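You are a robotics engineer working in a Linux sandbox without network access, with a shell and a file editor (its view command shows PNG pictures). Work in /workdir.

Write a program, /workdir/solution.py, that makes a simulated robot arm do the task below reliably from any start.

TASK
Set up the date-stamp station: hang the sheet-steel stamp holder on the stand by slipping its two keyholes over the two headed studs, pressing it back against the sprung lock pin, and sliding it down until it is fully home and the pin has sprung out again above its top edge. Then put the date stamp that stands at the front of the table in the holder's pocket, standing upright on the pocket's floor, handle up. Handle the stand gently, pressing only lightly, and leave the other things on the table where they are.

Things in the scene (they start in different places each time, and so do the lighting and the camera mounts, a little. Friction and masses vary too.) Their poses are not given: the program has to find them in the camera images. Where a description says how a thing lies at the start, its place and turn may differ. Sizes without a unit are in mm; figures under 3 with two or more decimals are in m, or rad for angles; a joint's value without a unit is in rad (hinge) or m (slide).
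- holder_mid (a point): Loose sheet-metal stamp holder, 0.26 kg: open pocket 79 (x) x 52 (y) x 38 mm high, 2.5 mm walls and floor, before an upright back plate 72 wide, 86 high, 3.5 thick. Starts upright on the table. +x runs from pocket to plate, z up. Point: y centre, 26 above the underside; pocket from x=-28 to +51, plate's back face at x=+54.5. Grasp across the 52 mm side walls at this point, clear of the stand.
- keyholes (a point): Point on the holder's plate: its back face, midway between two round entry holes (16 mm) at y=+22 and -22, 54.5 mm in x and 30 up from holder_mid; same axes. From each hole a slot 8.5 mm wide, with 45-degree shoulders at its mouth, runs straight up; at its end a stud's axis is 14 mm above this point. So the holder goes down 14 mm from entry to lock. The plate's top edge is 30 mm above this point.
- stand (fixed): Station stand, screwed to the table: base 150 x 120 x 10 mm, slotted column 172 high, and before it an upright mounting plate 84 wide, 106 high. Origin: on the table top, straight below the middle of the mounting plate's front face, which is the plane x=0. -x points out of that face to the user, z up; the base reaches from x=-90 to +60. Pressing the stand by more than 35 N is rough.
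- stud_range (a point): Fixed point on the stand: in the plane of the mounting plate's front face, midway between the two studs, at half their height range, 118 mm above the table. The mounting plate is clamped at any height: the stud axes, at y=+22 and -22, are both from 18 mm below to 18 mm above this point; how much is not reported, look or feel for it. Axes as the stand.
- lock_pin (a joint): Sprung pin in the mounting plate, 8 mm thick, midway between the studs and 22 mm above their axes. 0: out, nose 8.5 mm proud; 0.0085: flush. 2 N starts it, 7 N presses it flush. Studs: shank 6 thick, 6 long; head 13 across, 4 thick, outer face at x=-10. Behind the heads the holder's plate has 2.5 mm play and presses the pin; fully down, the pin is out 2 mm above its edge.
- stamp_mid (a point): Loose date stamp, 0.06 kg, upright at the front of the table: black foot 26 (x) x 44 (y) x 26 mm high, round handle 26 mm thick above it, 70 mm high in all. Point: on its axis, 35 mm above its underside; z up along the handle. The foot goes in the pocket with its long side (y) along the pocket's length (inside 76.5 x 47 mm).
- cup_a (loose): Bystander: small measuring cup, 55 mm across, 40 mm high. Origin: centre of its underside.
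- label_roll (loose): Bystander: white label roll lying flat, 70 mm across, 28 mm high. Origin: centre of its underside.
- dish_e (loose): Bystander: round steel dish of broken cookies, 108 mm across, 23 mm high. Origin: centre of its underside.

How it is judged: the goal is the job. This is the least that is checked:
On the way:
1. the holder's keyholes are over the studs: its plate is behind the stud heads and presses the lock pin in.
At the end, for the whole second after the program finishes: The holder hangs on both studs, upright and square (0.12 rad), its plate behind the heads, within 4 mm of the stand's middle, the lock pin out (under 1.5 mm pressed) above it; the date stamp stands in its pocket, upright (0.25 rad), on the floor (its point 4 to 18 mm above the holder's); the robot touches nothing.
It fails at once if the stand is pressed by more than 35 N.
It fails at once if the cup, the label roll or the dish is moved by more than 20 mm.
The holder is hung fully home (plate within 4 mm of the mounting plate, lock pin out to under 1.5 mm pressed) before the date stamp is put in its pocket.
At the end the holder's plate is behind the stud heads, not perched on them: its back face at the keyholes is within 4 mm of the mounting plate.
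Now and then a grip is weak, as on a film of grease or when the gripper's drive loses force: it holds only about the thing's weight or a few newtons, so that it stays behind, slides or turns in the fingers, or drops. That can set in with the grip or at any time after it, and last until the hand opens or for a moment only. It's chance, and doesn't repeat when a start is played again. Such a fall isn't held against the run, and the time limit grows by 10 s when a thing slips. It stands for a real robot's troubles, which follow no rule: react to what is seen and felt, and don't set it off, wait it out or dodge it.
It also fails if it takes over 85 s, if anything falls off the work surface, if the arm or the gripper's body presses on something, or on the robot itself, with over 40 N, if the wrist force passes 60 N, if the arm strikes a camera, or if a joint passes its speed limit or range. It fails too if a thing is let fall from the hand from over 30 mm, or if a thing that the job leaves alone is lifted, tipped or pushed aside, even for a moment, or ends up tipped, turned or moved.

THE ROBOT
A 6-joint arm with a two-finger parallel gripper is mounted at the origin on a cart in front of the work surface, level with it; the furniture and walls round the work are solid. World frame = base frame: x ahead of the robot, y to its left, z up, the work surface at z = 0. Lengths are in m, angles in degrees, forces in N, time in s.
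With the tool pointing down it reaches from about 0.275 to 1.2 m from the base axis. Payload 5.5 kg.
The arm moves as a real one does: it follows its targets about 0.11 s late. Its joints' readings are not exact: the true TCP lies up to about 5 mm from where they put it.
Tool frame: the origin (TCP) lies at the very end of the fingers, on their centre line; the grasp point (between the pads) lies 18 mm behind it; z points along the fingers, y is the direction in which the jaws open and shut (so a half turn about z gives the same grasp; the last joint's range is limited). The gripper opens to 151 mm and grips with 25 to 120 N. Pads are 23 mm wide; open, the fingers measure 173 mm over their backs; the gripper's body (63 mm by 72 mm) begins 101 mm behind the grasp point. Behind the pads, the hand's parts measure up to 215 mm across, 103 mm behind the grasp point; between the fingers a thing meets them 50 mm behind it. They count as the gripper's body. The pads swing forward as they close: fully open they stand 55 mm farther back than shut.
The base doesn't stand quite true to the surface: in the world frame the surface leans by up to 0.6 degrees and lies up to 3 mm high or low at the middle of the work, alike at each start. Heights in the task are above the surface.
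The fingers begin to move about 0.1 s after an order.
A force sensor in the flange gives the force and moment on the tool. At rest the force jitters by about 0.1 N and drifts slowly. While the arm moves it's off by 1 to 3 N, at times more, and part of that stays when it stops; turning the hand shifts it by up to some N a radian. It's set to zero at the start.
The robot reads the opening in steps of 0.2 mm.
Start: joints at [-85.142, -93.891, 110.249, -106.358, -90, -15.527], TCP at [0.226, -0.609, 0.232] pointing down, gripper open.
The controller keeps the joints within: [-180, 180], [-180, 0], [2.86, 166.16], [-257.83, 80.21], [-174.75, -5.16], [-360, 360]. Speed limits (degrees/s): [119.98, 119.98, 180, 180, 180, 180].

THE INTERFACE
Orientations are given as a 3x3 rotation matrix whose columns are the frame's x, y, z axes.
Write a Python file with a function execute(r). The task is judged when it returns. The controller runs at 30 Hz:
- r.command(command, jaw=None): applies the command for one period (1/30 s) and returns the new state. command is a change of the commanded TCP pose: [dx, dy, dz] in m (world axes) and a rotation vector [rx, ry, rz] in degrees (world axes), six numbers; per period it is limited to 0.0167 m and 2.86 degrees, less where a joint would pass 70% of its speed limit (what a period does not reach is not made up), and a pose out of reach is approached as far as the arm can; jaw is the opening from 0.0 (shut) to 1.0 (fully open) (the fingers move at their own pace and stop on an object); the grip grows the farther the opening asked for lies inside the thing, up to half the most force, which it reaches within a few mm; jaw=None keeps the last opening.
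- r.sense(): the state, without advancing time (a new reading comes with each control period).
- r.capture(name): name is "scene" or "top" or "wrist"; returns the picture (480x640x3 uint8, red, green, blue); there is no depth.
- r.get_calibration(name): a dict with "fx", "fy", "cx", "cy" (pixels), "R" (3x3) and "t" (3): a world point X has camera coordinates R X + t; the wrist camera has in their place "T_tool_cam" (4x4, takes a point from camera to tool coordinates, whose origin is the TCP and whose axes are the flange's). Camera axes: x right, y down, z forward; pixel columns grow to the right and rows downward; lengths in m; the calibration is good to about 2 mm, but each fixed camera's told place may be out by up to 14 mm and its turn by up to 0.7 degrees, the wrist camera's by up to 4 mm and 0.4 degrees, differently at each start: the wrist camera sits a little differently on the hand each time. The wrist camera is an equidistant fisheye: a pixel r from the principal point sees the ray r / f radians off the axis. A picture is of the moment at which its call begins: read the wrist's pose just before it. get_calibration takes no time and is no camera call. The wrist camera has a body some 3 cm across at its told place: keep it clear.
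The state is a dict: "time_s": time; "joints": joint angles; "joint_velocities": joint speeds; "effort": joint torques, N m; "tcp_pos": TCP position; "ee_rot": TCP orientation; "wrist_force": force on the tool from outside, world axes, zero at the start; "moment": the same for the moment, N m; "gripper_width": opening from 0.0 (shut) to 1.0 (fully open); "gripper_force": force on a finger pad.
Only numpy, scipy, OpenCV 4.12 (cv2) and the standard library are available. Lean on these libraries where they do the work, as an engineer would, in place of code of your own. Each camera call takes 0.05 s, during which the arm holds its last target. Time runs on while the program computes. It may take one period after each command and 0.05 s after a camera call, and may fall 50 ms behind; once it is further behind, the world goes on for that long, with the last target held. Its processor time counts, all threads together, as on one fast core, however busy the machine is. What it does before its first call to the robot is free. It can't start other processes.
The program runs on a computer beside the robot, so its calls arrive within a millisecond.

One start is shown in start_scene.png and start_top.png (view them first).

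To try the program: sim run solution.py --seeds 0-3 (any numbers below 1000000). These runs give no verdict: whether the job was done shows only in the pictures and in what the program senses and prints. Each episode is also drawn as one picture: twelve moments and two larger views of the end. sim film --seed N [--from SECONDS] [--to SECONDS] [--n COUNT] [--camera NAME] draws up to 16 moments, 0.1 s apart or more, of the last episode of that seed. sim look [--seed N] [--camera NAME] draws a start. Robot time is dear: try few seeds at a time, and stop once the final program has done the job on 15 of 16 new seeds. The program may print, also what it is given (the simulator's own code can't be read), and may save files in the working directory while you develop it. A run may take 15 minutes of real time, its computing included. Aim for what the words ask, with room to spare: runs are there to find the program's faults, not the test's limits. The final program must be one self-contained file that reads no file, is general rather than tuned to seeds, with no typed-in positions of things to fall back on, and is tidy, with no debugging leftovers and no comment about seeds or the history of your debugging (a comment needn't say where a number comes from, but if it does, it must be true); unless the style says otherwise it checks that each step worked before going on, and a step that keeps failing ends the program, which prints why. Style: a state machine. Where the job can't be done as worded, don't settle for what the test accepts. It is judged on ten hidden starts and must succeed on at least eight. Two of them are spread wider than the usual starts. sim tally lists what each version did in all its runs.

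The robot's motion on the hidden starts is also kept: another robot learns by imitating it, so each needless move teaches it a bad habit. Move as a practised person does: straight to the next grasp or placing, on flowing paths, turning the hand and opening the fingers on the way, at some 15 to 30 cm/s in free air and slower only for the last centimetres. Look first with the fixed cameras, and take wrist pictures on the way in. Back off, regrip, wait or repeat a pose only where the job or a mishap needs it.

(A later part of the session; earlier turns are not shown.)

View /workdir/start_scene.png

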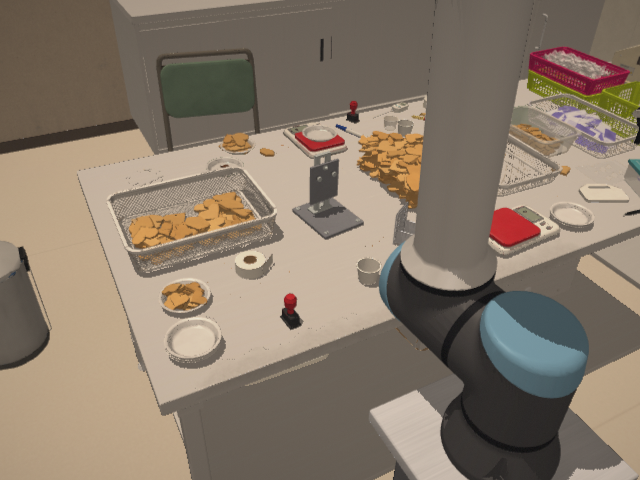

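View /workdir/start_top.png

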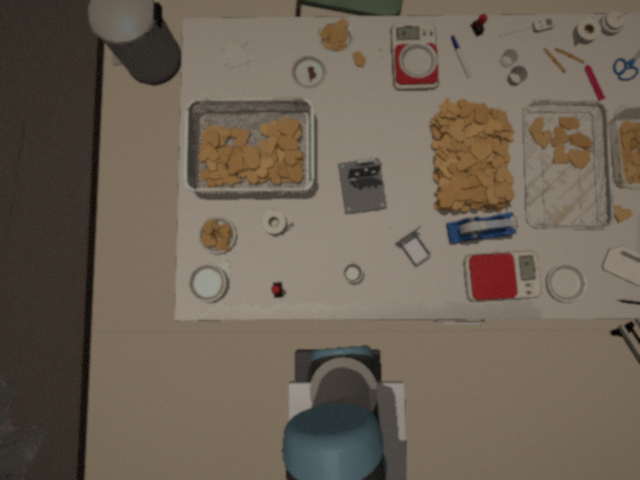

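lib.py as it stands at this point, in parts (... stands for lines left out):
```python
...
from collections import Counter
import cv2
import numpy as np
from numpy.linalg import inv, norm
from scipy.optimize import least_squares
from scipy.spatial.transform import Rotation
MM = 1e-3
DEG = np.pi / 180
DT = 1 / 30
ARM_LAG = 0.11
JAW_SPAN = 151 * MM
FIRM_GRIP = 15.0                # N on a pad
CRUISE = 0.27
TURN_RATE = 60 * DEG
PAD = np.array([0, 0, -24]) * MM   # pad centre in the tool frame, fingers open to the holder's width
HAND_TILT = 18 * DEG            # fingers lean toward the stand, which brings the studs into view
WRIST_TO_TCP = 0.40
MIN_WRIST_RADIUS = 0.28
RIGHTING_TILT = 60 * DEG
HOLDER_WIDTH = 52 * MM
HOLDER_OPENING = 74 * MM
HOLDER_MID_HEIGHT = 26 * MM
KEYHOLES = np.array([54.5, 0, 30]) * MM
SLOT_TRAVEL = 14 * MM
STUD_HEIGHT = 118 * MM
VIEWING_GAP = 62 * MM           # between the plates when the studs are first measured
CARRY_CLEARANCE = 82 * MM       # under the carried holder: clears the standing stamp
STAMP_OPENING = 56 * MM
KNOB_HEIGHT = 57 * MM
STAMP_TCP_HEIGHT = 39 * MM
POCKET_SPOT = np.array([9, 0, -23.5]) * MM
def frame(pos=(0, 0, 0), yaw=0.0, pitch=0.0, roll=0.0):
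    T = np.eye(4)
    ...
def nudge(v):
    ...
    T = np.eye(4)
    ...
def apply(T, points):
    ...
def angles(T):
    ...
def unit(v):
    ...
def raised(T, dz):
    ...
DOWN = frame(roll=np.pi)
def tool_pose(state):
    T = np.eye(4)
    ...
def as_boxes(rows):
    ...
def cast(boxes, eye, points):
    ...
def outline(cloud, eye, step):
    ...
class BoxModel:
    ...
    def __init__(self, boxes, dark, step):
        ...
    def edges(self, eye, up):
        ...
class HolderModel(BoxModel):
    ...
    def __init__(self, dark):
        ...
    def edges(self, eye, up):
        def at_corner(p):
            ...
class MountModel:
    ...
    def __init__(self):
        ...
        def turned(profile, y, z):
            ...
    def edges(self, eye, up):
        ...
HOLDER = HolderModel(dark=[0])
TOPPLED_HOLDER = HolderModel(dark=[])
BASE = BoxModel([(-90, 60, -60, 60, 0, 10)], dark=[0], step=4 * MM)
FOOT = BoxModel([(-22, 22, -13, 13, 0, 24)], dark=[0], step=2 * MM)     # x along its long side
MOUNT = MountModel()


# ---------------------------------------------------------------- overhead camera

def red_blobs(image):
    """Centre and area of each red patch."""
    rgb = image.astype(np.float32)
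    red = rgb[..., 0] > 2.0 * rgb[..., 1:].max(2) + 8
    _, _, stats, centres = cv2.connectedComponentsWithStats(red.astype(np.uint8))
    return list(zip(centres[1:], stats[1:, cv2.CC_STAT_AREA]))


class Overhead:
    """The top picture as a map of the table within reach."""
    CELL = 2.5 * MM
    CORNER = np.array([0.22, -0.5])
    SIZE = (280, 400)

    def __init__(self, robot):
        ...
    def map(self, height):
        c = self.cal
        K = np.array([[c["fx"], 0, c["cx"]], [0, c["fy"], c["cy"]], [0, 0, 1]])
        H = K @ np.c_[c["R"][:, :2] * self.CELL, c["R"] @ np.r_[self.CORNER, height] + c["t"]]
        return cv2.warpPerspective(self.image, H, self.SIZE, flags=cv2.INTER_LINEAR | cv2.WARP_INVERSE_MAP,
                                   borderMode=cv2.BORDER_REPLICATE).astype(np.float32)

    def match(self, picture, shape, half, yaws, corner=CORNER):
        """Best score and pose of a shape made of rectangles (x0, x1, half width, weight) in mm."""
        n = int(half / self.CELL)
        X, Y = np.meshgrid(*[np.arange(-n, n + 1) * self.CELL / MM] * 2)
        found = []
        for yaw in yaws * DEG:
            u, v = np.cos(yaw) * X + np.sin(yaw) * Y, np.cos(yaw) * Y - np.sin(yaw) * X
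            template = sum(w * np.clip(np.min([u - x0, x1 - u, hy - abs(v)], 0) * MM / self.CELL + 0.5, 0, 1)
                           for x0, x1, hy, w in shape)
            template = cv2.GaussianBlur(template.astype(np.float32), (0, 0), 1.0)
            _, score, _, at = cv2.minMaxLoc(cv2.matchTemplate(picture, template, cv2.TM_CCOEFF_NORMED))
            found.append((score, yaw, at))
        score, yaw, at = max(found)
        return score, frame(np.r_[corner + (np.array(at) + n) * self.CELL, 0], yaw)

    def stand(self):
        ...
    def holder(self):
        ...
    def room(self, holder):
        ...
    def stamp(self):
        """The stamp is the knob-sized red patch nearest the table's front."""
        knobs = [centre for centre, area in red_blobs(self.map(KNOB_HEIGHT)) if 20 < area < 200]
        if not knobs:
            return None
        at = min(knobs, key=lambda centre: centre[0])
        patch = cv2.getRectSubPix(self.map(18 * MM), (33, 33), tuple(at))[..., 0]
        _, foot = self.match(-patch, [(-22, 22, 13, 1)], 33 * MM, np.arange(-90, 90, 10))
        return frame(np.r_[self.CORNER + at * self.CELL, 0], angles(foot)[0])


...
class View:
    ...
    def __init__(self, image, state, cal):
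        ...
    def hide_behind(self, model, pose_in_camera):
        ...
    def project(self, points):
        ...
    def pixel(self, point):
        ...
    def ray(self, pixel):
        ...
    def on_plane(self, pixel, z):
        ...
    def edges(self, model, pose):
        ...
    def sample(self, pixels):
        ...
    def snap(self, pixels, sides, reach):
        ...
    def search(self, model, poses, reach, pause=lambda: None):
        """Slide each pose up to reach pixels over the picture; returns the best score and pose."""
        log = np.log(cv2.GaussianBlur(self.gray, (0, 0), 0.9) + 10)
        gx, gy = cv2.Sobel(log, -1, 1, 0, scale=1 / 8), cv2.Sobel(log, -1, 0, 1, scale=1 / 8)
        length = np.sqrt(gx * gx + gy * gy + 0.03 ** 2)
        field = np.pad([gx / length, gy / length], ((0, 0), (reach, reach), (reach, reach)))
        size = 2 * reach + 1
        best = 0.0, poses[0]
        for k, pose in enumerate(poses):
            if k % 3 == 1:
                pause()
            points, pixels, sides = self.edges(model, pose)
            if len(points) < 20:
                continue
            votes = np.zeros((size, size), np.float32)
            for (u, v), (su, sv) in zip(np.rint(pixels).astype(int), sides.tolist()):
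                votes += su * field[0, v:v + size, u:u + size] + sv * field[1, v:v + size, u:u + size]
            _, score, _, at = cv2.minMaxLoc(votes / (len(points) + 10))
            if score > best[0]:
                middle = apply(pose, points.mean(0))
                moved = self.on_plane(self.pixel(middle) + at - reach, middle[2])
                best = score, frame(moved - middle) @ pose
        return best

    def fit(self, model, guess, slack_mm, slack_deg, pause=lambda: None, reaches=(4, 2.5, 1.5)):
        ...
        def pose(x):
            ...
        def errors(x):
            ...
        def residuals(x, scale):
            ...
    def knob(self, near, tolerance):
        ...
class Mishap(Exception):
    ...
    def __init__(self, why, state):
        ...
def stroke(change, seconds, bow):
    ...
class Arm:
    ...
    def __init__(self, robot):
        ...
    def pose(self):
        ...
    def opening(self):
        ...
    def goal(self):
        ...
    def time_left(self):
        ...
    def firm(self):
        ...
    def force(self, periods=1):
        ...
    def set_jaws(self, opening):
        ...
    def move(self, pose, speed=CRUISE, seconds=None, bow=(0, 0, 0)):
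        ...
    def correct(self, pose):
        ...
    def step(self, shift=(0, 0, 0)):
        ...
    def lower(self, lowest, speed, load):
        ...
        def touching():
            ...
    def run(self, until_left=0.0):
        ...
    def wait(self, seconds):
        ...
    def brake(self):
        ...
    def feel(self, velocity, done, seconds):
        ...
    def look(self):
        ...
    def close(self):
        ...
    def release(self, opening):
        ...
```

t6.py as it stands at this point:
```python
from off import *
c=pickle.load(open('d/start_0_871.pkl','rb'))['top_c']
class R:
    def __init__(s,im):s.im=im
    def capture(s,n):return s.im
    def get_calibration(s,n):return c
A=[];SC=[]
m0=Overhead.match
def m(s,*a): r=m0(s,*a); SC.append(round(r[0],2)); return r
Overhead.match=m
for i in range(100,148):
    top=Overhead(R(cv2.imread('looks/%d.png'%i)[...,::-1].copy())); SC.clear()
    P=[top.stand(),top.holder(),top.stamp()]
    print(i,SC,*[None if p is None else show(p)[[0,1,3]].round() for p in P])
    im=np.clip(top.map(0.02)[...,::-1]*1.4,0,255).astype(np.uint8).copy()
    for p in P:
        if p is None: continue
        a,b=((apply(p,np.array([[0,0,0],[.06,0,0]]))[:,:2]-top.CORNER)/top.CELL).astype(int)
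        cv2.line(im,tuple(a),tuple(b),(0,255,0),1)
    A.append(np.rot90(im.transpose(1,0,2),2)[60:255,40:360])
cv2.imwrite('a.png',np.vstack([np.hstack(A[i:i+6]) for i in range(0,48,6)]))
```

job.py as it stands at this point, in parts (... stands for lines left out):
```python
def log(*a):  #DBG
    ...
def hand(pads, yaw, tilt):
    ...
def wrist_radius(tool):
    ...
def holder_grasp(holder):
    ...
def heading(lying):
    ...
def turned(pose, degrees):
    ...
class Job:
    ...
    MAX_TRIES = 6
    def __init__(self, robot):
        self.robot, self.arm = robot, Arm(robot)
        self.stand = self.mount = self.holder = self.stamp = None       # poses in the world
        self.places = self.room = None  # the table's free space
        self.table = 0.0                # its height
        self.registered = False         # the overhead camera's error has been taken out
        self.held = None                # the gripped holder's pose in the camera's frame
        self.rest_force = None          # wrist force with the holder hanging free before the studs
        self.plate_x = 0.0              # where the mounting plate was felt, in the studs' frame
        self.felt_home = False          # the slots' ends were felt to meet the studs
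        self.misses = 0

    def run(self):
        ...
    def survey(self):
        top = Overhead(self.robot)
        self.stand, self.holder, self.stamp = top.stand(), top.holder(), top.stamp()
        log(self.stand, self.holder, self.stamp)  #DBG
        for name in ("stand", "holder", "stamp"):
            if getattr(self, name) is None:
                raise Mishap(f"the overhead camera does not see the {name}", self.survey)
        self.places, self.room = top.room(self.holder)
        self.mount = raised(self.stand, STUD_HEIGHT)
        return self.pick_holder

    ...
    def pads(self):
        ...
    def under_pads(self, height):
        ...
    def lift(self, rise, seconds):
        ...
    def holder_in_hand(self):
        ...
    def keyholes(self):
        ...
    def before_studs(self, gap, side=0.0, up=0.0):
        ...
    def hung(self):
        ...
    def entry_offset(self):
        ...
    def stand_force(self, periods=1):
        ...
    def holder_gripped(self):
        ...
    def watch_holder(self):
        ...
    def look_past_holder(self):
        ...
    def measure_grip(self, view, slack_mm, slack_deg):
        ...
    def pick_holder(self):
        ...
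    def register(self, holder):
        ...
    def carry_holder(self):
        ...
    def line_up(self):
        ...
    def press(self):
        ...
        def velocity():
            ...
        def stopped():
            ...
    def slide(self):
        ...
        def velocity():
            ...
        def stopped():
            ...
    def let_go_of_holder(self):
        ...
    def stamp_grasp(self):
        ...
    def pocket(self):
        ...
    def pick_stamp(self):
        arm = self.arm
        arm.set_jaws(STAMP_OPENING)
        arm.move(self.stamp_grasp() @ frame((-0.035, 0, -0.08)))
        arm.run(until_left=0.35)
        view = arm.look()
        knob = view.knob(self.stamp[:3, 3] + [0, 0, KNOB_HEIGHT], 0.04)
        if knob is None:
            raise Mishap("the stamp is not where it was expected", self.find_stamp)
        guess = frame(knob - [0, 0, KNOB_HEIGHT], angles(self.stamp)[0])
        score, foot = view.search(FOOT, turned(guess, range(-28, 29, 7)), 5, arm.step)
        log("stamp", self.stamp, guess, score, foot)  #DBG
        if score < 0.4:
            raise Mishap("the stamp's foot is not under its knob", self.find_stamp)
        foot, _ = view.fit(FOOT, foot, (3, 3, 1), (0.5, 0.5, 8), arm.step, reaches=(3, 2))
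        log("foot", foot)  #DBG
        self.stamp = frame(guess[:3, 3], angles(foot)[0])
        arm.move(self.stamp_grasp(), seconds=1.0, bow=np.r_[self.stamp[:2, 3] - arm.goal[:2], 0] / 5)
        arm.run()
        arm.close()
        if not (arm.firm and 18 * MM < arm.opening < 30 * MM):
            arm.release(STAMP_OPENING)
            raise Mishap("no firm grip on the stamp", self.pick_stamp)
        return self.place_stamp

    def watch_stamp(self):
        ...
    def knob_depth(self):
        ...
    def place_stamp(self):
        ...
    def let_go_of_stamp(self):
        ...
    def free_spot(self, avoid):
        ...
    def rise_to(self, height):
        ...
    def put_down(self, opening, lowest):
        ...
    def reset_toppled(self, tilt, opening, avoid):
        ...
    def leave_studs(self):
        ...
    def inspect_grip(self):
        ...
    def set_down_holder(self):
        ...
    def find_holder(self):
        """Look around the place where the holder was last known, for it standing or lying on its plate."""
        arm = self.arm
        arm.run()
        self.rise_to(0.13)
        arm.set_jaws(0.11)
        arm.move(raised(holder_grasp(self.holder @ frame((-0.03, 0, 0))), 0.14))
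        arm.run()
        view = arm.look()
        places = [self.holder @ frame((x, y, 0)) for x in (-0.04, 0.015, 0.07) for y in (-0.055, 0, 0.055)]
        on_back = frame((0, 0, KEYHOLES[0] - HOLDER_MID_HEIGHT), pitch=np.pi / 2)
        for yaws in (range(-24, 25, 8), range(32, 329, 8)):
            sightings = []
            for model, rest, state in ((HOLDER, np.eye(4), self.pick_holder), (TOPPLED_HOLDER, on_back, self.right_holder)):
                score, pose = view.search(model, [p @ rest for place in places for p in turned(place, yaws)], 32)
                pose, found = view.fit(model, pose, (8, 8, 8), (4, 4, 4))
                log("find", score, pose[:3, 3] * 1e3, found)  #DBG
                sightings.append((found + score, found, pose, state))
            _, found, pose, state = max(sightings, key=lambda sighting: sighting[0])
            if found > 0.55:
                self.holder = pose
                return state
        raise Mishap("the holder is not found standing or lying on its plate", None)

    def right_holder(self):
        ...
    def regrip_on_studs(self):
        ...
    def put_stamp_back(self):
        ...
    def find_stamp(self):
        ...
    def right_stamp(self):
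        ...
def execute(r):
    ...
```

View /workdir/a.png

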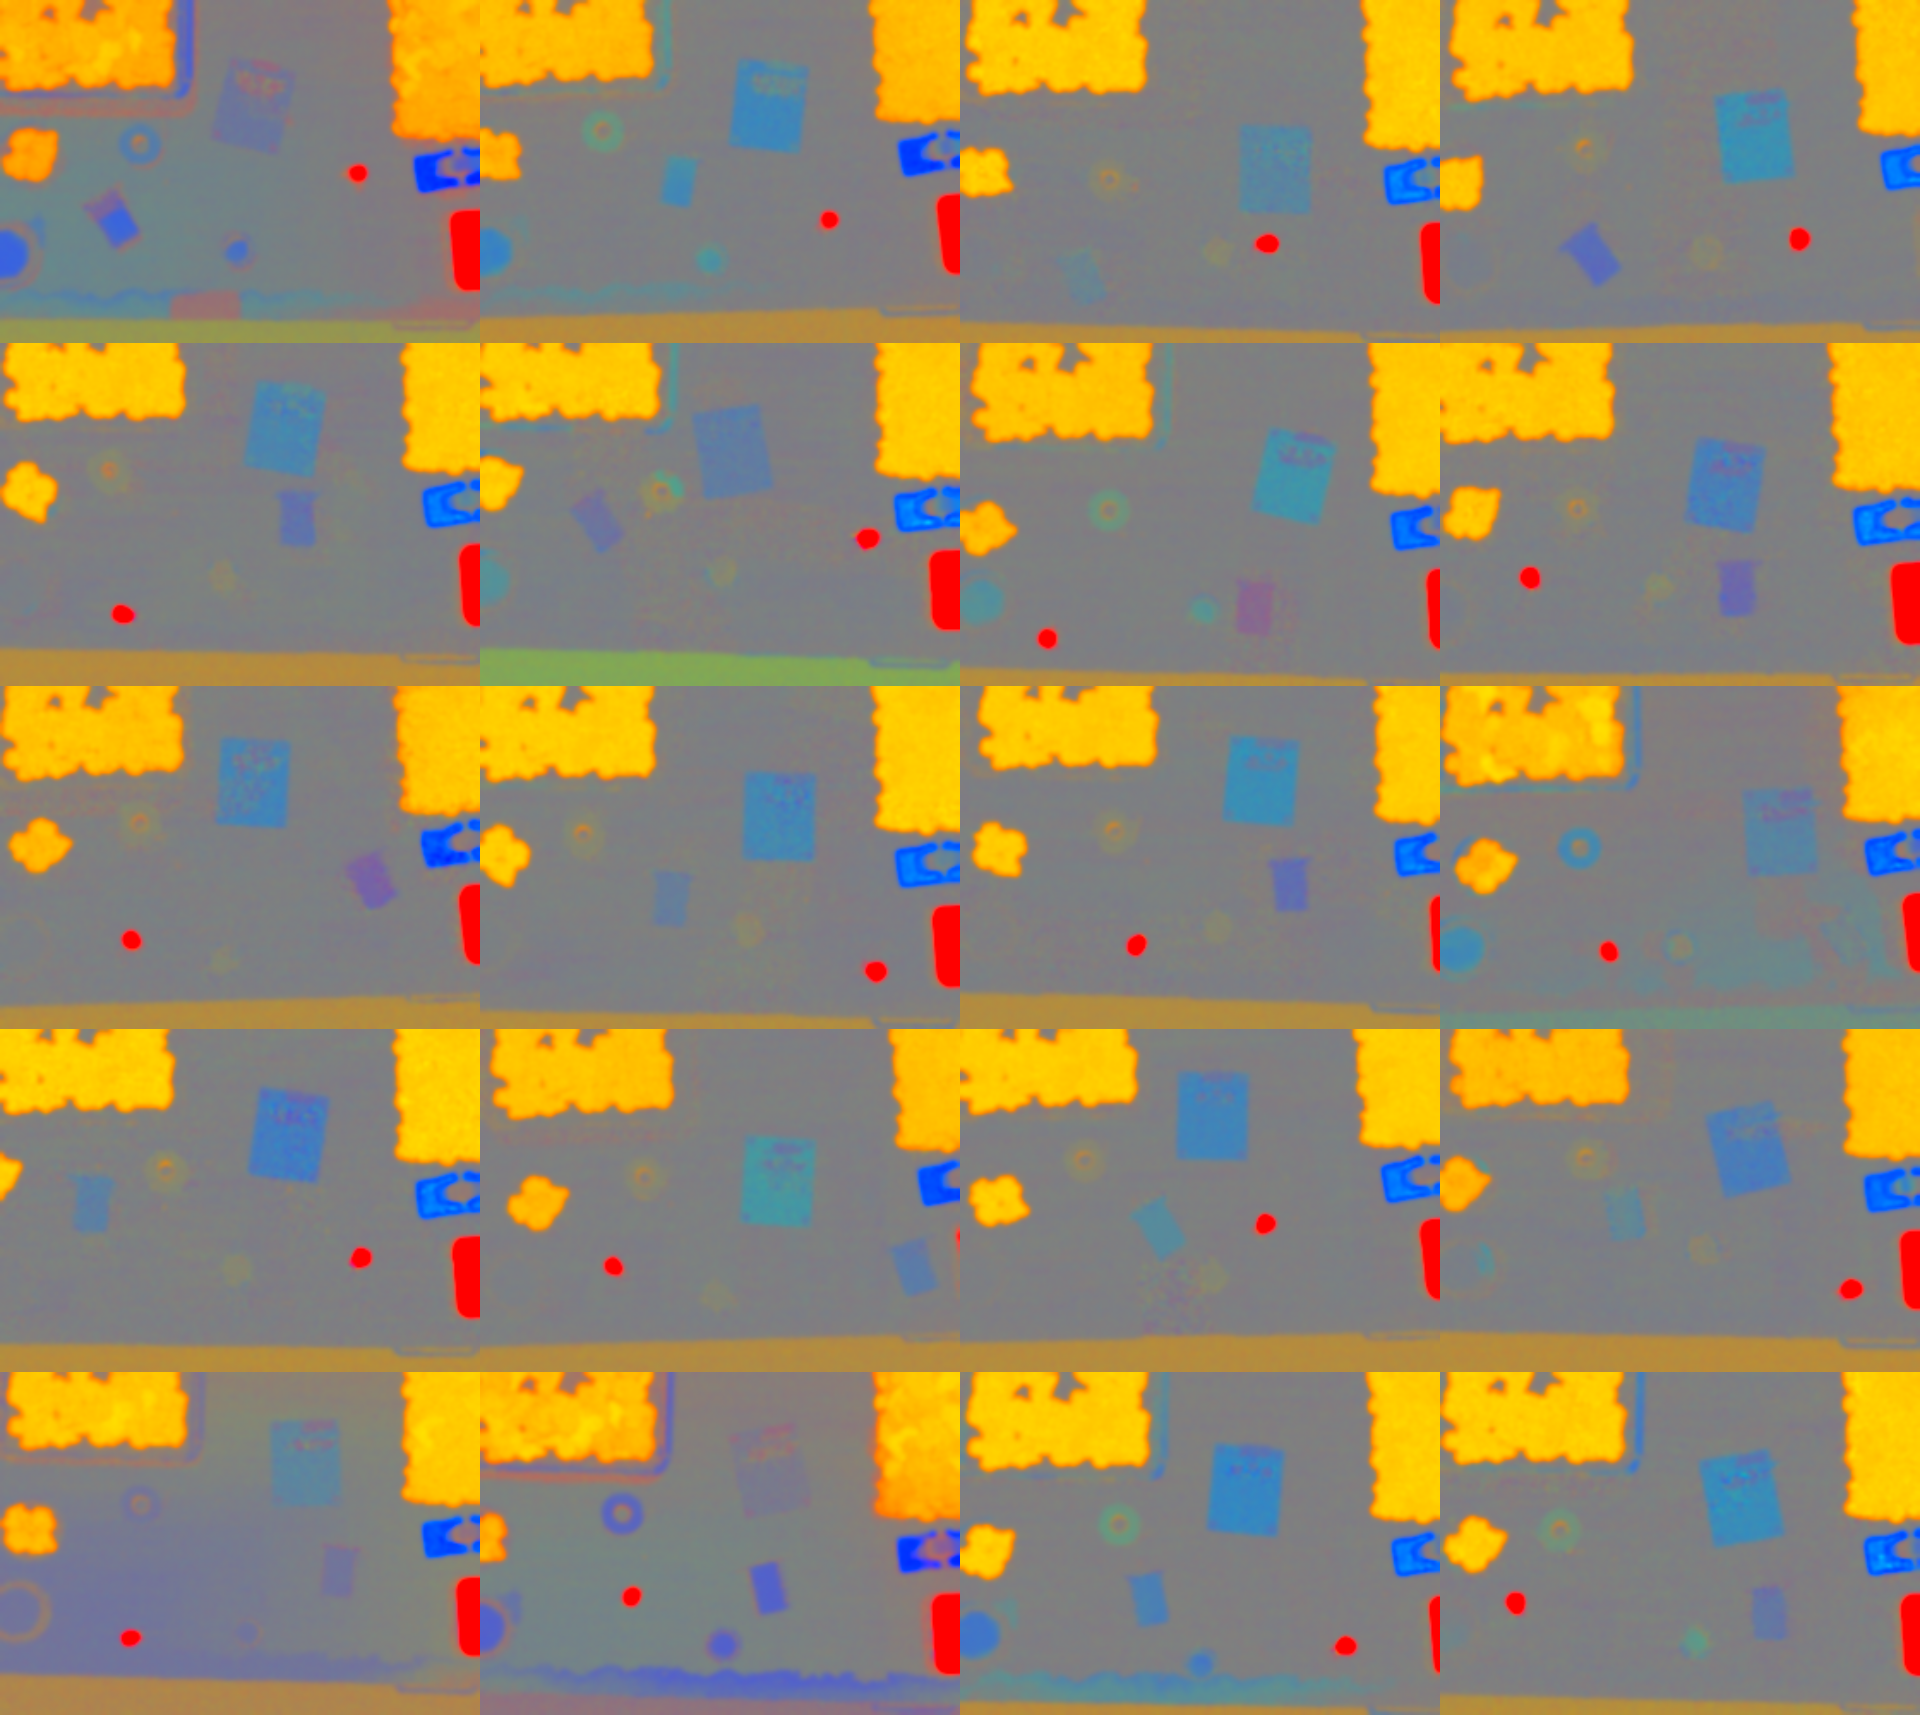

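```bash
cd /workdir; python3 - <<'E'
s=open('lib.py').read()
def rep(a,b):
    global s
    assert a in s,a
    s=s.replace(a,b)
a=s.index("    def match(self");b=s.index("    def room(")
s=s[:a]+'''    def template(self, shape, half, yaw):
        """A square picture of rectangles (x0, x1, half width, weight) in mm, turned by yaw."""
        n = int(half / self.CELL)
        X, Y = np.meshgrid(*[np.arange(-n, n + 1) * self.CELL / MM] * 2)
        u, v = np.cos(yaw) * X + np.sin(yaw) * Y, np.cos(yaw) * Y - np.sin(yaw) * X
        picture = sum(w * np.clip(np.min([u - x0, x1 - u, hy - abs(v)], 0) * MM / self.CELL + 0.5, 0, 1)
                      for x0, x1, hy, w in shape)
        return cv2.GaussianBlur(picture.astype(np.float32), (0, 0), 1.0)

    def find(self, height, darkness, dark_shape, steel_shape, half, yaws):
        """Pose of a steel thing, by its dark pattern and by its tint, which shadows leave alone."""
        picture = self.map(height)
        dark, tint = darkness(picture.mean(2)), tints(cv2.GaussianBlur(picture, (0, 0), 0.8))
        tint -= np.median(tint, (0, 1))
        gaudy = cv2.dilate((norm(tint, axis=2) > 0.2).astype(np.float32), np.ones((5, 5)))
        tint *= 1 - gaudy[..., None]
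        n = int(half / self.CELL)
        window = (2 * n + 1, 2 * n + 1)
        spread = (cv2.blur(tint ** 2, window) - cv2.blur(tint, window) ** 2).sum(2)[n:-n, n:-n]
        spread = np.sqrt(spread + 0.006 ** 2) * window[0] ** 2
        clutter = cv2.blur(gaudy, (n, n))[n:-n, n:-n]
        found = []
        for yaw in yaws * DEG:
            pattern = cv2.matchTemplate(dark, self.template(dark_shape, half, yaw), cv2.TM_CCOEFF_NORMED)
            steel = self.template(steel_shape, half, yaw)
            contrast = np.hypot(*[cv2.matchTemplate(tint[..., k].copy(), steel, cv2.TM_CCOEFF) for k in (0, 1)])
            _, score, _, at = cv2.minMaxLoc(pattern + contrast / (spread * steel.std()) - 3 * clutter)
            found.append((score, yaw, at))
        score, yaw, at = max(found)
        self.scores.append(score)  #DBG
        return frame(np.r_[self.CORNER + (np.array(at) + n) * self.CELL, 0], yaw) if score > 0.8 else None

    def stand(self):
        base = (-90, 60, 60, 1)
        return self.find(10 * MM, np.negative, [base, (0, 25, 42, 0.7)], [base], 110 * MM, np.arange(-40, 41, 5))

    def holder(self):
        def lines(gray):
            return cv2.morphologyEx(np.log(gray + 5), cv2.MORPH_BLACKHAT, np.ones((9, 9)))

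        plate = (50, 58, 36, 1)
        pose = self.find(20 * MM, lines, [(-30, 53, 28, 1), (-24, 48, 22, -1), plate], [(-29, 50, 27, 1), plate],
                         70 * MM, np.arange(-78, 79, 6))
        return None if pose is None else raised(pose, HOLDER_MID_HEIGHT)

'''+s[b:]
rep('''        _, foot = self.match(-patch, [(-22, 22, 13, 1)], 33 * MM, np.arange(-90, 90, 10))
        return frame(np.r_[self.CORNER + at * self.CELL, 0], angles(foot)[0])''','''
        def likeness(yaw):
            foot = self.template([(-22, 22, 13, 1)], 33 * MM, yaw)
            return cv2.matchTemplate(-np.log(patch + 5), foot, cv2.TM_CCOEFF_NORMED).max()

        return frame(np.r_[self.CORNER + at * self.CELL, 0], max(np.arange(-90, 90, 10) * DEG, key=likeness))''')
rep("(33, 33), tuple(at))[..., 0]","(33, 33), tuple(at))[..., 1]")
rep('''def red_blobs(image):
    """Centre and area of each red patch."""
    rgb = image.astype(np.float32)
    red = rgb[..., 0] > 2.0 * rgb[..., 1:].max(2) + 8
''','''def tints(image):
    """Two colour channels that do not depend on brightness."""
    to_tints = np.array([[-0.707, 0, 0.707], [-0.408, 0.816, -0.408]], np.float32)
    return cv2.transform(cv2.log(image.astype(np.float32) + 4), to_tints)


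def red_blobs(image):
    """Centre and area of each red patch; orange ones are left out."""
    r, g, b = cv2.split(image.astype(np.float32))
    red = (r > 1.55 * g + 8) & (r - g > 4 * (g - b))
''')
rep("    SIZE = (280, 400)\n","    SIZE = (260, 380)\n    scores = []  #DBG\n")
rep("[0.22, -0.5]","[0.24, -0.46]")
open('lib.py','w').write(s)
s=open('t6.py').read()
s=s.replace("m0=Overhead.match\ndef m(s,*a): r=m0(s,*a); SC.append(round(r[0],2)); return r\nOverhead.match=m\n","SC=Overhead.scores\n").replace("print(i,SC,","print(i,np.round(SC,2),sorted((round(c[0]),a.item()) for c,a in red_blobs(top.map(KNOB_HEIGHT)) if a>8)[:3],")
open('t6.py','w').write(s)
E
time OMP_NUM_THREADS=1 python3 t6.py
```

View /workdir/a.png

```text
100 [1.34 1.48] [(62, 2111), (112, 45)] [652.  -5. -20.] [445. 230.  30.] [ 520. -153.   60.]
101 [1.81 1.62] [(58, 2123), (70, 84)] [660. -38.   0.] [425. -92.   0.] [415. 196. -30.]
102 [1.84 1.61] [(73, 2183), (74, 59)] [572. -65.  -5.] [ 398. -280.   18.] [425. 203.  50.]
103 [1.06 1.38] [(59, 2173), (82, 80)] [545.  12.  10.] [360. 162.  18.] [ 446. -208.  -10.]
104 [1.85 1.72] [(70, 2287), (93, 90)] [ 652. -120.  -10.] [425. 188.   6.] [472. -74.  30.]
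105 [1.59 1.04] [(48, 84), (74, 2179)] [ 650. -110.    0.] [ 408. -245.   12.] [360. 247.  40.]
106 [1.67 1.6 ] [(41, 84), (56, 2213)] [610. -70.  -5.] [450. 110.  -6.] [ 342. -206.   60.]
107 [1.75 1.46] [(59, 75), (65, 2241)] [ 608. -135.    5.] [ 375. -262.   36.] [387. 178.  80.]
108 [1.72 1.75] [(62, 2242), (118, 81)] [688. -22.  -5.] [ 388. -178.   30.] [535. 246. -20.]
109 [1.9  1.74] [(48, 80), (54, 2223)] [632. -45.  -5.] [430. 112.  12.] [ 361. -191.  -60.]
110 [1.76 1.14] [(54, 2211), (68, 83)] [545. -92.   0.] [350. 215.  24.] [410. -70. -90.]
111 [1.54 1.22] [(64, 2188), (70, 94)] [602. -88.   5.] [388. 162.  36.] [ 416. -151.    0.]
112 [1.77 1.58] [(61, 2216), (97, 85)] [650. -42. -15.] [382. 168.   0.] [ 481. -186.  -90.]
113 [1.75 1.59] [(56, 56), (66, 2062)] [675. -78.   0.] [ 468. -122.   -6.] [380. 208. -80.]
114 [1.82 1.05] [(64, 2215), (87, 84)] [ 648. -132.    5.] [472. 132.  12.] [ 459. -141.    0.]
115 [1.59 1.22] [(47, 54), (61, 2225)] [548. -32.  10.] [ 348. -222.    6.] [358. 211.  60.]
116 [1.37 1.72] [(55, 2138), (82, 62)] [662. -50.  10.] [442. -48.  12.] [445. 174. -30.]
117 [1.73 1.79] [(60, 79), (63, 2183)] [672. -70.  -5.] [ 465. -112.    6.] [389. 136. -40.]
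118 [1.83 1.65] [(59, 2139), (110, 77)] [635. -70. -10.] [ 360. -155.   30.] [514. 175. -10.]
119 [1.83 1.61] [(68, 2154), (77, 82)] [605.  -5. -10.] [440.  80. -12.] [ 433. -183.  -20.]
120 [1.73 1.39] [(70, 2156), (101, 83)] [652. -90.   5.] [420. 180.   6.] [ 493. -100.   30.]
121 [1.83 1.57] [(65, 2036), (82, 58)] [622. -12.   0.] [ 372. -215.    6.] [444. 158.  50.]
122 [1.84 1.75] [(73, 2142), (83, 49)] [650. -52. -10.] [502. 100. -12.] [ 446. -137.  -30.]
123 [1.68 1.41] [(53, 81), (67, 2220)] [685. -50. -10.] [502. -65.   6.] [372. 220.  70.]
124 [1.82 1.71] [(58, 2243), (67, 89)] [648. -98.   5.] [468. 202.  18.] [ 406. -240.   60.]
125 [1.49 1.68] [(64, 50), (67, 2195)] [678. -28. -10.] [ 500. -128.   30.] [400. 260. -20.]
126 [1.83 1.57] [(50, 85), (71, 2193)] [642. -30.  15.] [450. 288.  36.] [ 366. -203.  -60.]
127 [1.88 1.7 ] [(57, 65), (69, 2209)] [612. -40.  10.] [448. 265.  24.] [ 383. -223.   50.]
128 [1.86 1.59] [(75, 2218), (99, 80)] [685.   8.  -5.] [475.  92.  30.] [487. -69. -40.]
129 [1.79 1.63] [(54, 2232), (79, 90)] [618. -68.  10.] [ 398. -108.    0.] [437. 293.   0.]
130 [1.53 1.13] [(76, 2157), (104, 83)] [662.  30.  -5.] [480. 188.  12.] [ 500. -104.   20.]
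131 [1.78 1.63] [(65, 81), (67, 2186)] [ 638. -100.  -10.] [395. 248.  12.] [ 402. -252.  -20.]
132 [1.49 1.45] [(64, 2123), (97, 83)] [650.  10.   5.] [508. 222.  30.] [ 483. -200.   40.]
133 [1.57 1.01] [(56, 64), (65, 2180)] [ 585. -130.    0.] [540. 185.  78.] [380. 148.  30.]
134 [1.76 1.77] [(59, 2290), (95, 55)] [630. -98.   5.] [388. 242.  18.] [ 477. -114.   10.]
135 [1.8  1.42] [(56, 89), (68, 2143)] [628. -80.  10.] [495. 115.  12.] [ 381. -231.  -60.]
136 [1.58 1.52] [(62, 2148), (90, 59)] [655. -82.  -5.] [ 402. -105.   -6.] [464. 197.  40.]
137 [1.81 1.12] [(72, 2226), (105, 78)] [652. -50.   5.] [428. 272.   6.] [ 503. -169.  -40.]
138 [1.86 1.73] [(59, 2116), (69, 53)] [622. -92.  10.] [385. -85.  -6.] [414. 288.  30.]
139 [1.83 1.06] [(38, 66), (52, 2189)] [ 608. -128.  -15.] [365. -50.  -6.] [336. 276.   0.]
140 [1.85 1.67] [(64, 2217), (77, 77)] [648. -52. -10.] [515. 272.  -6.] [ 432. -155.  -40.]
141 [1.77 1.18] [(56, 2227), (76, 89)] [590. -45. -10.] [392. -52.  -6.] [431. 271.  10.]
142 [1.4  1.34] [(58, 2205), (68, 63)] [610. -10.  10.] [480. 220.   0.] [ 411. -227.  -90.]
143 [1.87 1.26] [(47, 58), (72, 2119)] [595. -40.   5.] [ 502. -200.   -6.] [357. 238. -10.]
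144 [1.4  1.35] [(67, 2126), (98, 54)] [ 610. -100.  -10.] [ 360. -142.   30.] [486. 172. -90.]
145 [1.69 1.62] [(67, 2152), (114, 82)] [ 582. -110.  -10.] [408. -62.  24.] [525. 276.   0.]
146 [1.7  1.38] [(64, 67), (70, 2137)] [668.   5.  -5.] [ 470. -185.   24.] [400. 207.  30.]
147 [1.84 1.83] [(55, 87), (63, 2186)] [595.  -5.   0.] [370. 242.  24.] [ 378. -174.  -10.]

real	0m24.195s
user	0m23.734s
sys	0m0.895s
```

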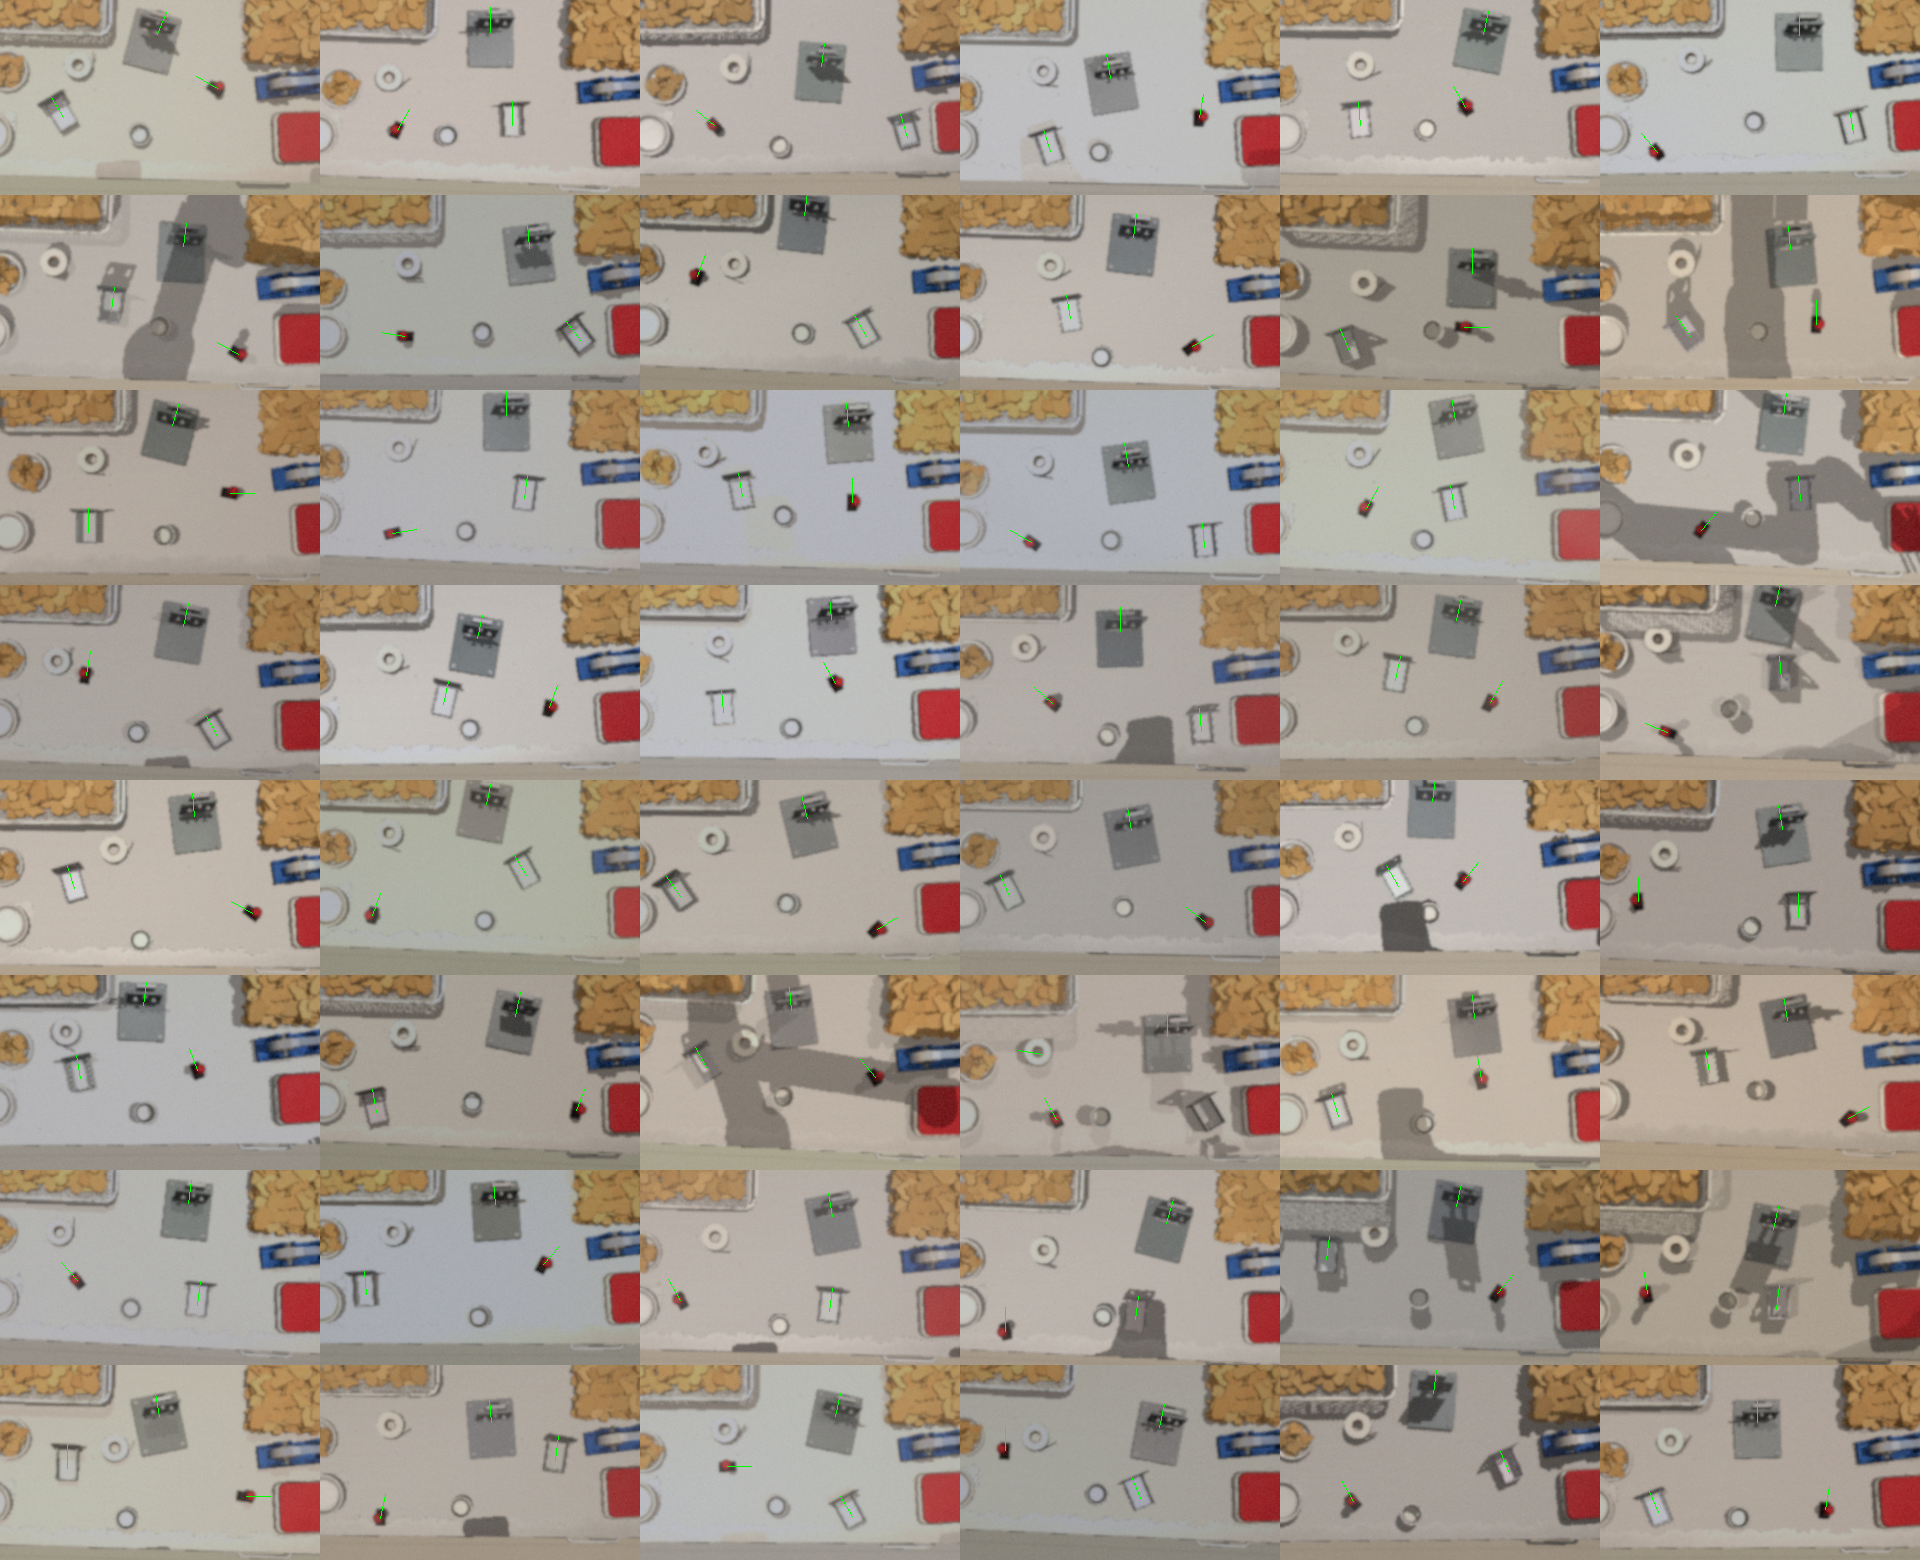

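```bash
cd /workdir; python3 - <<'E'
s=open('lib.py').read()
def rep(a,b):
    global s
    assert a in s,a
    s=s.replace(a,b)
a=s.index("        found = []\n        for yaw in yaws * DEG:");b=s.index("    def room(")
s=s[:a]+'''        scores = []
        for yaw in yaws:
            pattern = cv2.matchTemplate(dark, self.template(dark_shape, half, yaw), cv2.TM_CCOEFF_NORMED)
            steel = self.template(steel_shape, half, yaw)
            contrast = np.hypot(*[cv2.matchTemplate(tint[..., k].copy(), steel, cv2.TM_CCOEFF) for k in (0, 1)])
            scores.append(pattern + contrast / (spread * steel.std()))
        merit = np.max(scores, 0) - 0.6 * np.mean(scores, 0) - 3 * clutter      # round things fit any yaw
        poses = []
        for _ in range(3):
            _, best, _, (u, v) = cv2.minMaxLoc(merit)
            self.scores.append(best)  #DBG
            if best > 0.35:
                yaw = yaws[np.argmax([score[v, u] for score in scores])]
                poses.append(frame(np.r_[self.CORNER + (np.array([u, v]) + n) * self.CELL, 0], yaw))
            cv2.circle(merit, (u, v), n, 0, -1)
        return poses

    def stands(self):
        base = (-90, 60, 60, 1)
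        return self.find(10 * MM, np.negative, [base, (0, 25, 42, 0.7)], [base], 110 * MM, np.arange(-40, 41, 5) * DEG)

    def holders(self):
        def lines(gray):
            return cv2.morphologyEx(np.log(gray + 5), cv2.MORPH_BLACKHAT, np.ones((9, 9)))

        plate = (50, 58, 36, 1)
        poses = self.find(20 * MM, lines, [(-30, 53, 28, 1), (-24, 48, 22, -1), plate], [(-29, 50, 27, 1), plate],
                          70 * MM, np.arange(-72, 73, 6) * DEG)
        return [raised(pose, HOLDER_MID_HEIGHT) for pose in poses]

'''+s[b:]
rep('"""Pose of a steel thing, by','"""Likely poses of a steel thing, best first, by')
rep('''        """Likely poses of a steel thing, best first, by its dark pattern and by its tint, which shadows leave alone."""''','''        """Likely poses of a steel thing, best first: by its dark pattern and its tint, which shadows spare."""''')
rep("if k % 3 == 1:","if k % 4 == 1:")
open('lib.py','w').write(s)
s=open('job.py').read()
a=s.index("        self.stand, self.holder, self.stamp = top.stand()");b=s.index("        self.places, self.room = top")
s=s[:a]+'''        stands, holders, self.stamp = top.stands(), top.holders(), top.stamp()
        if not stands or self.stamp is None:
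            raise Mishap(f"the overhead camera does not see the {'stamp' if stands else 'stand'}", self.survey)
        self.stand = stands[0]
        holders = [pose for pose in holders if norm((pose - self.stand)[:2, 3]) > 0.1]
        if not holders:
            raise Mishap("the overhead camera does not see the holder", self.survey)
        self.holder, *self.other_holders = holders
        log(self.stand, self.holder, self.stamp)  #DBG
'''+s[b:]
rep('''        raise Mishap("the holder is not found standing''','''        if self.other_holders and not self.registered:
            self.holder = self.other_holders.pop(0)
            return self.pick_holder
        raise Mishap("the holder is not found standing''')
rep("        self.places = self.room = None","        self.other_holders = []         # less likely sightings by the overhead camera\n        self.places = self.room = None")
rep("turned(guess, range(-28, 29, 7)), 5","turned(guess, range(0, 180, 12)), 4")
rep('''        arm.move(self.stamp_grasp(), seconds=1.0, bow=np.r_[self.stamp[:2, 3] - arm.goal[:2], 0] / 5)
''','''        turn = abs(angles(self.stamp_grasp())[0] - arm.goal[3])
        arm.move(self.stamp_grasp(), seconds=max(1.0, 0.6 + turn / TURN_RATE),
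                 bow=np.r_[self.stamp[:2, 3] - arm.goal[:2], 0] / 5)
''')
open('job.py','w').write(s)
s=open('t6.py').read()
s=s.replace("P=[top.stand(),top.holder(),","P=[top.stands()[0],top.holders()[0],").replace("sorted((round(c[0]),a.item()) for c,a in red_blobs(top.map(KNOB_HEIGHT)) if a>8)[:3],","")
open('t6.py','w').write(s)
E
OMP_NUM_THREADS=1 python3 t6.py
```

```text
100 [0.63 0.37 0.26 0.92 0.74 0.65] [652.  -2. -20.] [445. 230.  30.] [ 520. -153.   60.]
101 [0.84 0.32 0.24 1.03 0.75 0.73] [660. -38.   0.] [425. -92.   0.] [415. 196. -30.]
102 [0.86 0.29 0.23 0.98 0.64 0.62] [572. -65.  -5.] [ 398. -280.   18.] [425. 203.  50.]
103 [0.52 0.45 0.29 0.94 0.64 0.6 ] [545.  12.  10.] [360. 162.  18.] [ 446. -208.  -10.]
104 [0.87 0.31 0.23 1.14 0.6  0.6 ] [ 652. -120.  -10.] [425. 188.   6.] [472. -74.  30.]
105 [0.74 0.26 0.22 0.74 0.63 0.62] [ 650. -110.    0.] [ 408. -245.   12.] [360. 247.  40.]
106 [0.78 0.38 0.37 1.07 0.65 0.65] [610. -70.  -5.] [450. 110.  -6.] [ 342. -206.   60.]
107 [0.82 0.3  0.29 0.92 0.67 0.63] [ 608. -135.    5.] [ 375. -262.   36.] [387. 178.  80.]
108 [0.81 0.37 0.3  1.15 0.7  0.66] [688. -22.  -5.] [ 388. -178.   30.] [535. 246. -20.]
109 [0.9  0.35 0.3  1.14 0.67 0.65] [632. -45.  -5.] [428. 112.  12.] [ 361. -191.  -60.]
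110 [0.83 0.39 0.26 0.75 0.67 0.6 ] [545. -92.   0.] [350. 215.  24.] [410. -70. -90.]
111 [0.75 0.52 0.35 0.73 0.65 0.61] [602. -88.   5.] [370. 152.  30.] [ 416. -151.    0.]
112 [0.85 0.37 0.35 0.99 0.71 0.66] [650. -42. -15.] [382. 168.   0.] [ 481. -186.  -90.]
113 [0.82 0.27 0.26 1.06 0.56 0.54] [675. -78.   0.] [ 468. -122.   -6.] [380. 208. -80.]
114 [0.85 0.35 0.35 0.76 0.62 0.62] [ 648. -132.    5.] [472. 132.  12.] [ 459. -141.    0.]
115 [0.76 0.35 0.22 0.79 0.61 0.56] [548. -30.  10.] [ 348. -222.    6.] [358. 211.  60.]
116 [0.66 0.31 0.24 1.13 0.69 0.59] [662. -50.  10.] [442. -48.  12.] [445. 174. -30.]
117 [0.83 0.41 0.39 1.18 0.69 0.61] [672. -72.  -5.] [ 465. -112.    6.] [389. 136. -40.]
118 [0.86 0.33 0.31 1.09 0.67 0.65] [635. -70. -10.] [ 360. -155.   30.] [514. 175. -10.]
119 [0.86 0.24 0.2  1.06 0.64 0.57] [605.  -5. -10.] [440.  80. -12.] [ 433. -183.  -20.]
120 [0.81 0.25 0.21 0.96 0.68 0.59] [652. -90.   5.] [420. 180.   6.] [ 493. -100.   30.]
121 [0.86 0.41 0.24 0.99 0.66 0.57] [622. -12.   0.] [ 372. -218.    6.] [444. 158.  50.]
122 [0.87 0.35 0.26 1.12 0.71 0.68] [650. -52. -10.] [502. 100. -12.] [ 446. -137.  -30.]
123 [0.79 0.32 0.26 0.86 0.62 0.58] [685. -50. -10.] [502. -65.   6.] [372. 220.  70.]
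124 [0.85 0.35 0.25 1.09 0.71 0.6 ] [648. -98.   5.] [468. 202.  18.] [ 406. -240.   60.]
125 [0.72 0.31 0.26 1.09 0.67 0.6 ] [678. -28. -10.] [ 500. -128.   30.] [400. 260. -20.]
126 [0.87 0.35 0.28 1.05 0.77 0.66] [642. -30.  15.] [450. 288.  36.] [ 366. -203.  -60.]
127 [0.9  0.26 0.24 1.13 0.67 0.64] [612. -40.  10.] [448. 265.  24.] [ 383. -223.   50.]
128 [0.88 0.43 0.26 1.04 0.65 0.6 ] [685.   8.  -5.] [475.  92.  30.] [487. -69. -40.]
129 [0.83 0.33 0.31 1.01 0.7  0.63] [618. -68.  10.] [ 398. -108.    0.] [437. 293.   0.]
130 [0.72 0.28 0.26 0.81 0.8  0.67] [662.  32.   0.] [480. 188.  12.] [ 500. -104.   20.]
131 [0.83 0.36 0.28 1.05 0.77 0.65] [ 638. -100.  -10.] [395. 248.  12.] [ 402. -252.  -20.]
132 [0.7  0.4  0.35 0.96 0.61 0.58] [650.  12.  10.] [508. 222.  30.] [ 483. -200.   40.]
133 [0.76 0.34 0.29 0.64 0.6  0.58] [ 585. -130.    0.] [540. 182.  72.] [380. 148.  30.]
134 [0.83 0.59 0.28 1.13 0.65 0.58] [630. -98.   5.] [388. 242.  18.] [ 477. -114.   10.]
135 [0.85 0.35 0.26 0.89 0.71 0.6 ] [628. -80.  10.] [495. 112.  12.] [ 381. -231.  -60.]
136 [0.73 0.3  0.3  1.03 0.62 0.58] [655. -82.  -5.] [ 402. -102.   -6.] [464. 197.  40.]
137 [0.86 0.35 0.3  0.8  0.69 0.61] [652. -50.   5.] [428. 272.   6.] [ 503. -169.  -40.]
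138 [0.88 0.31 0.24 1.14 0.6  0.57] [622. -92.  10.] [385. -85.  -6.] [414. 288.  30.]
139 [0.87 0.49 0.27 0.72 0.71 0.58] [ 608. -128.  -15.] [368.  62. -72.] [336. 276.   0.]
140 [0.88 0.39 0.26 1.1  0.6  0.59] [650. -52. -10.] [515. 272.  -6.] [ 432. -155.  -40.]
141 [0.85 0.31 0.24 0.69 0.59 0.57] [590. -45. -10.] [390. -50.  -6.] [431. 271.  10.]
142 [0.67 0.35 0.25 0.87 0.65 0.62] [610.  -8.  10.] [480. 220.   0.] [ 411. -227.  -90.]
143 [0.89 0.32 0.24 0.86 0.65 0.62] [598. -38.   5.] [ 500. -200.   -6.] [357. 238. -10.]
144 [0.66 0.25 0.23 0.83 0.58 0.57] [ 610. -100.  -10.] [ 360. -142.   30.] [486. 172. -90.]
145 [0.79 0.33 0.22 1.08 0.71 0.6 ] [ 585. -112.  -10.] [408. -62.  24.] [525. 276.   0.]
146 [0.81 0.36 0.21 0.81 0.59 0.55] [668.   5.  -5.] [ 470. -185.   24.] [400. 207.  30.]
147 [0.87 0.34 0.31 1.17 0.77 0.73] [595.  -5.   0.] [370. 242.  24.] [ 378. -174.  -10.]
```

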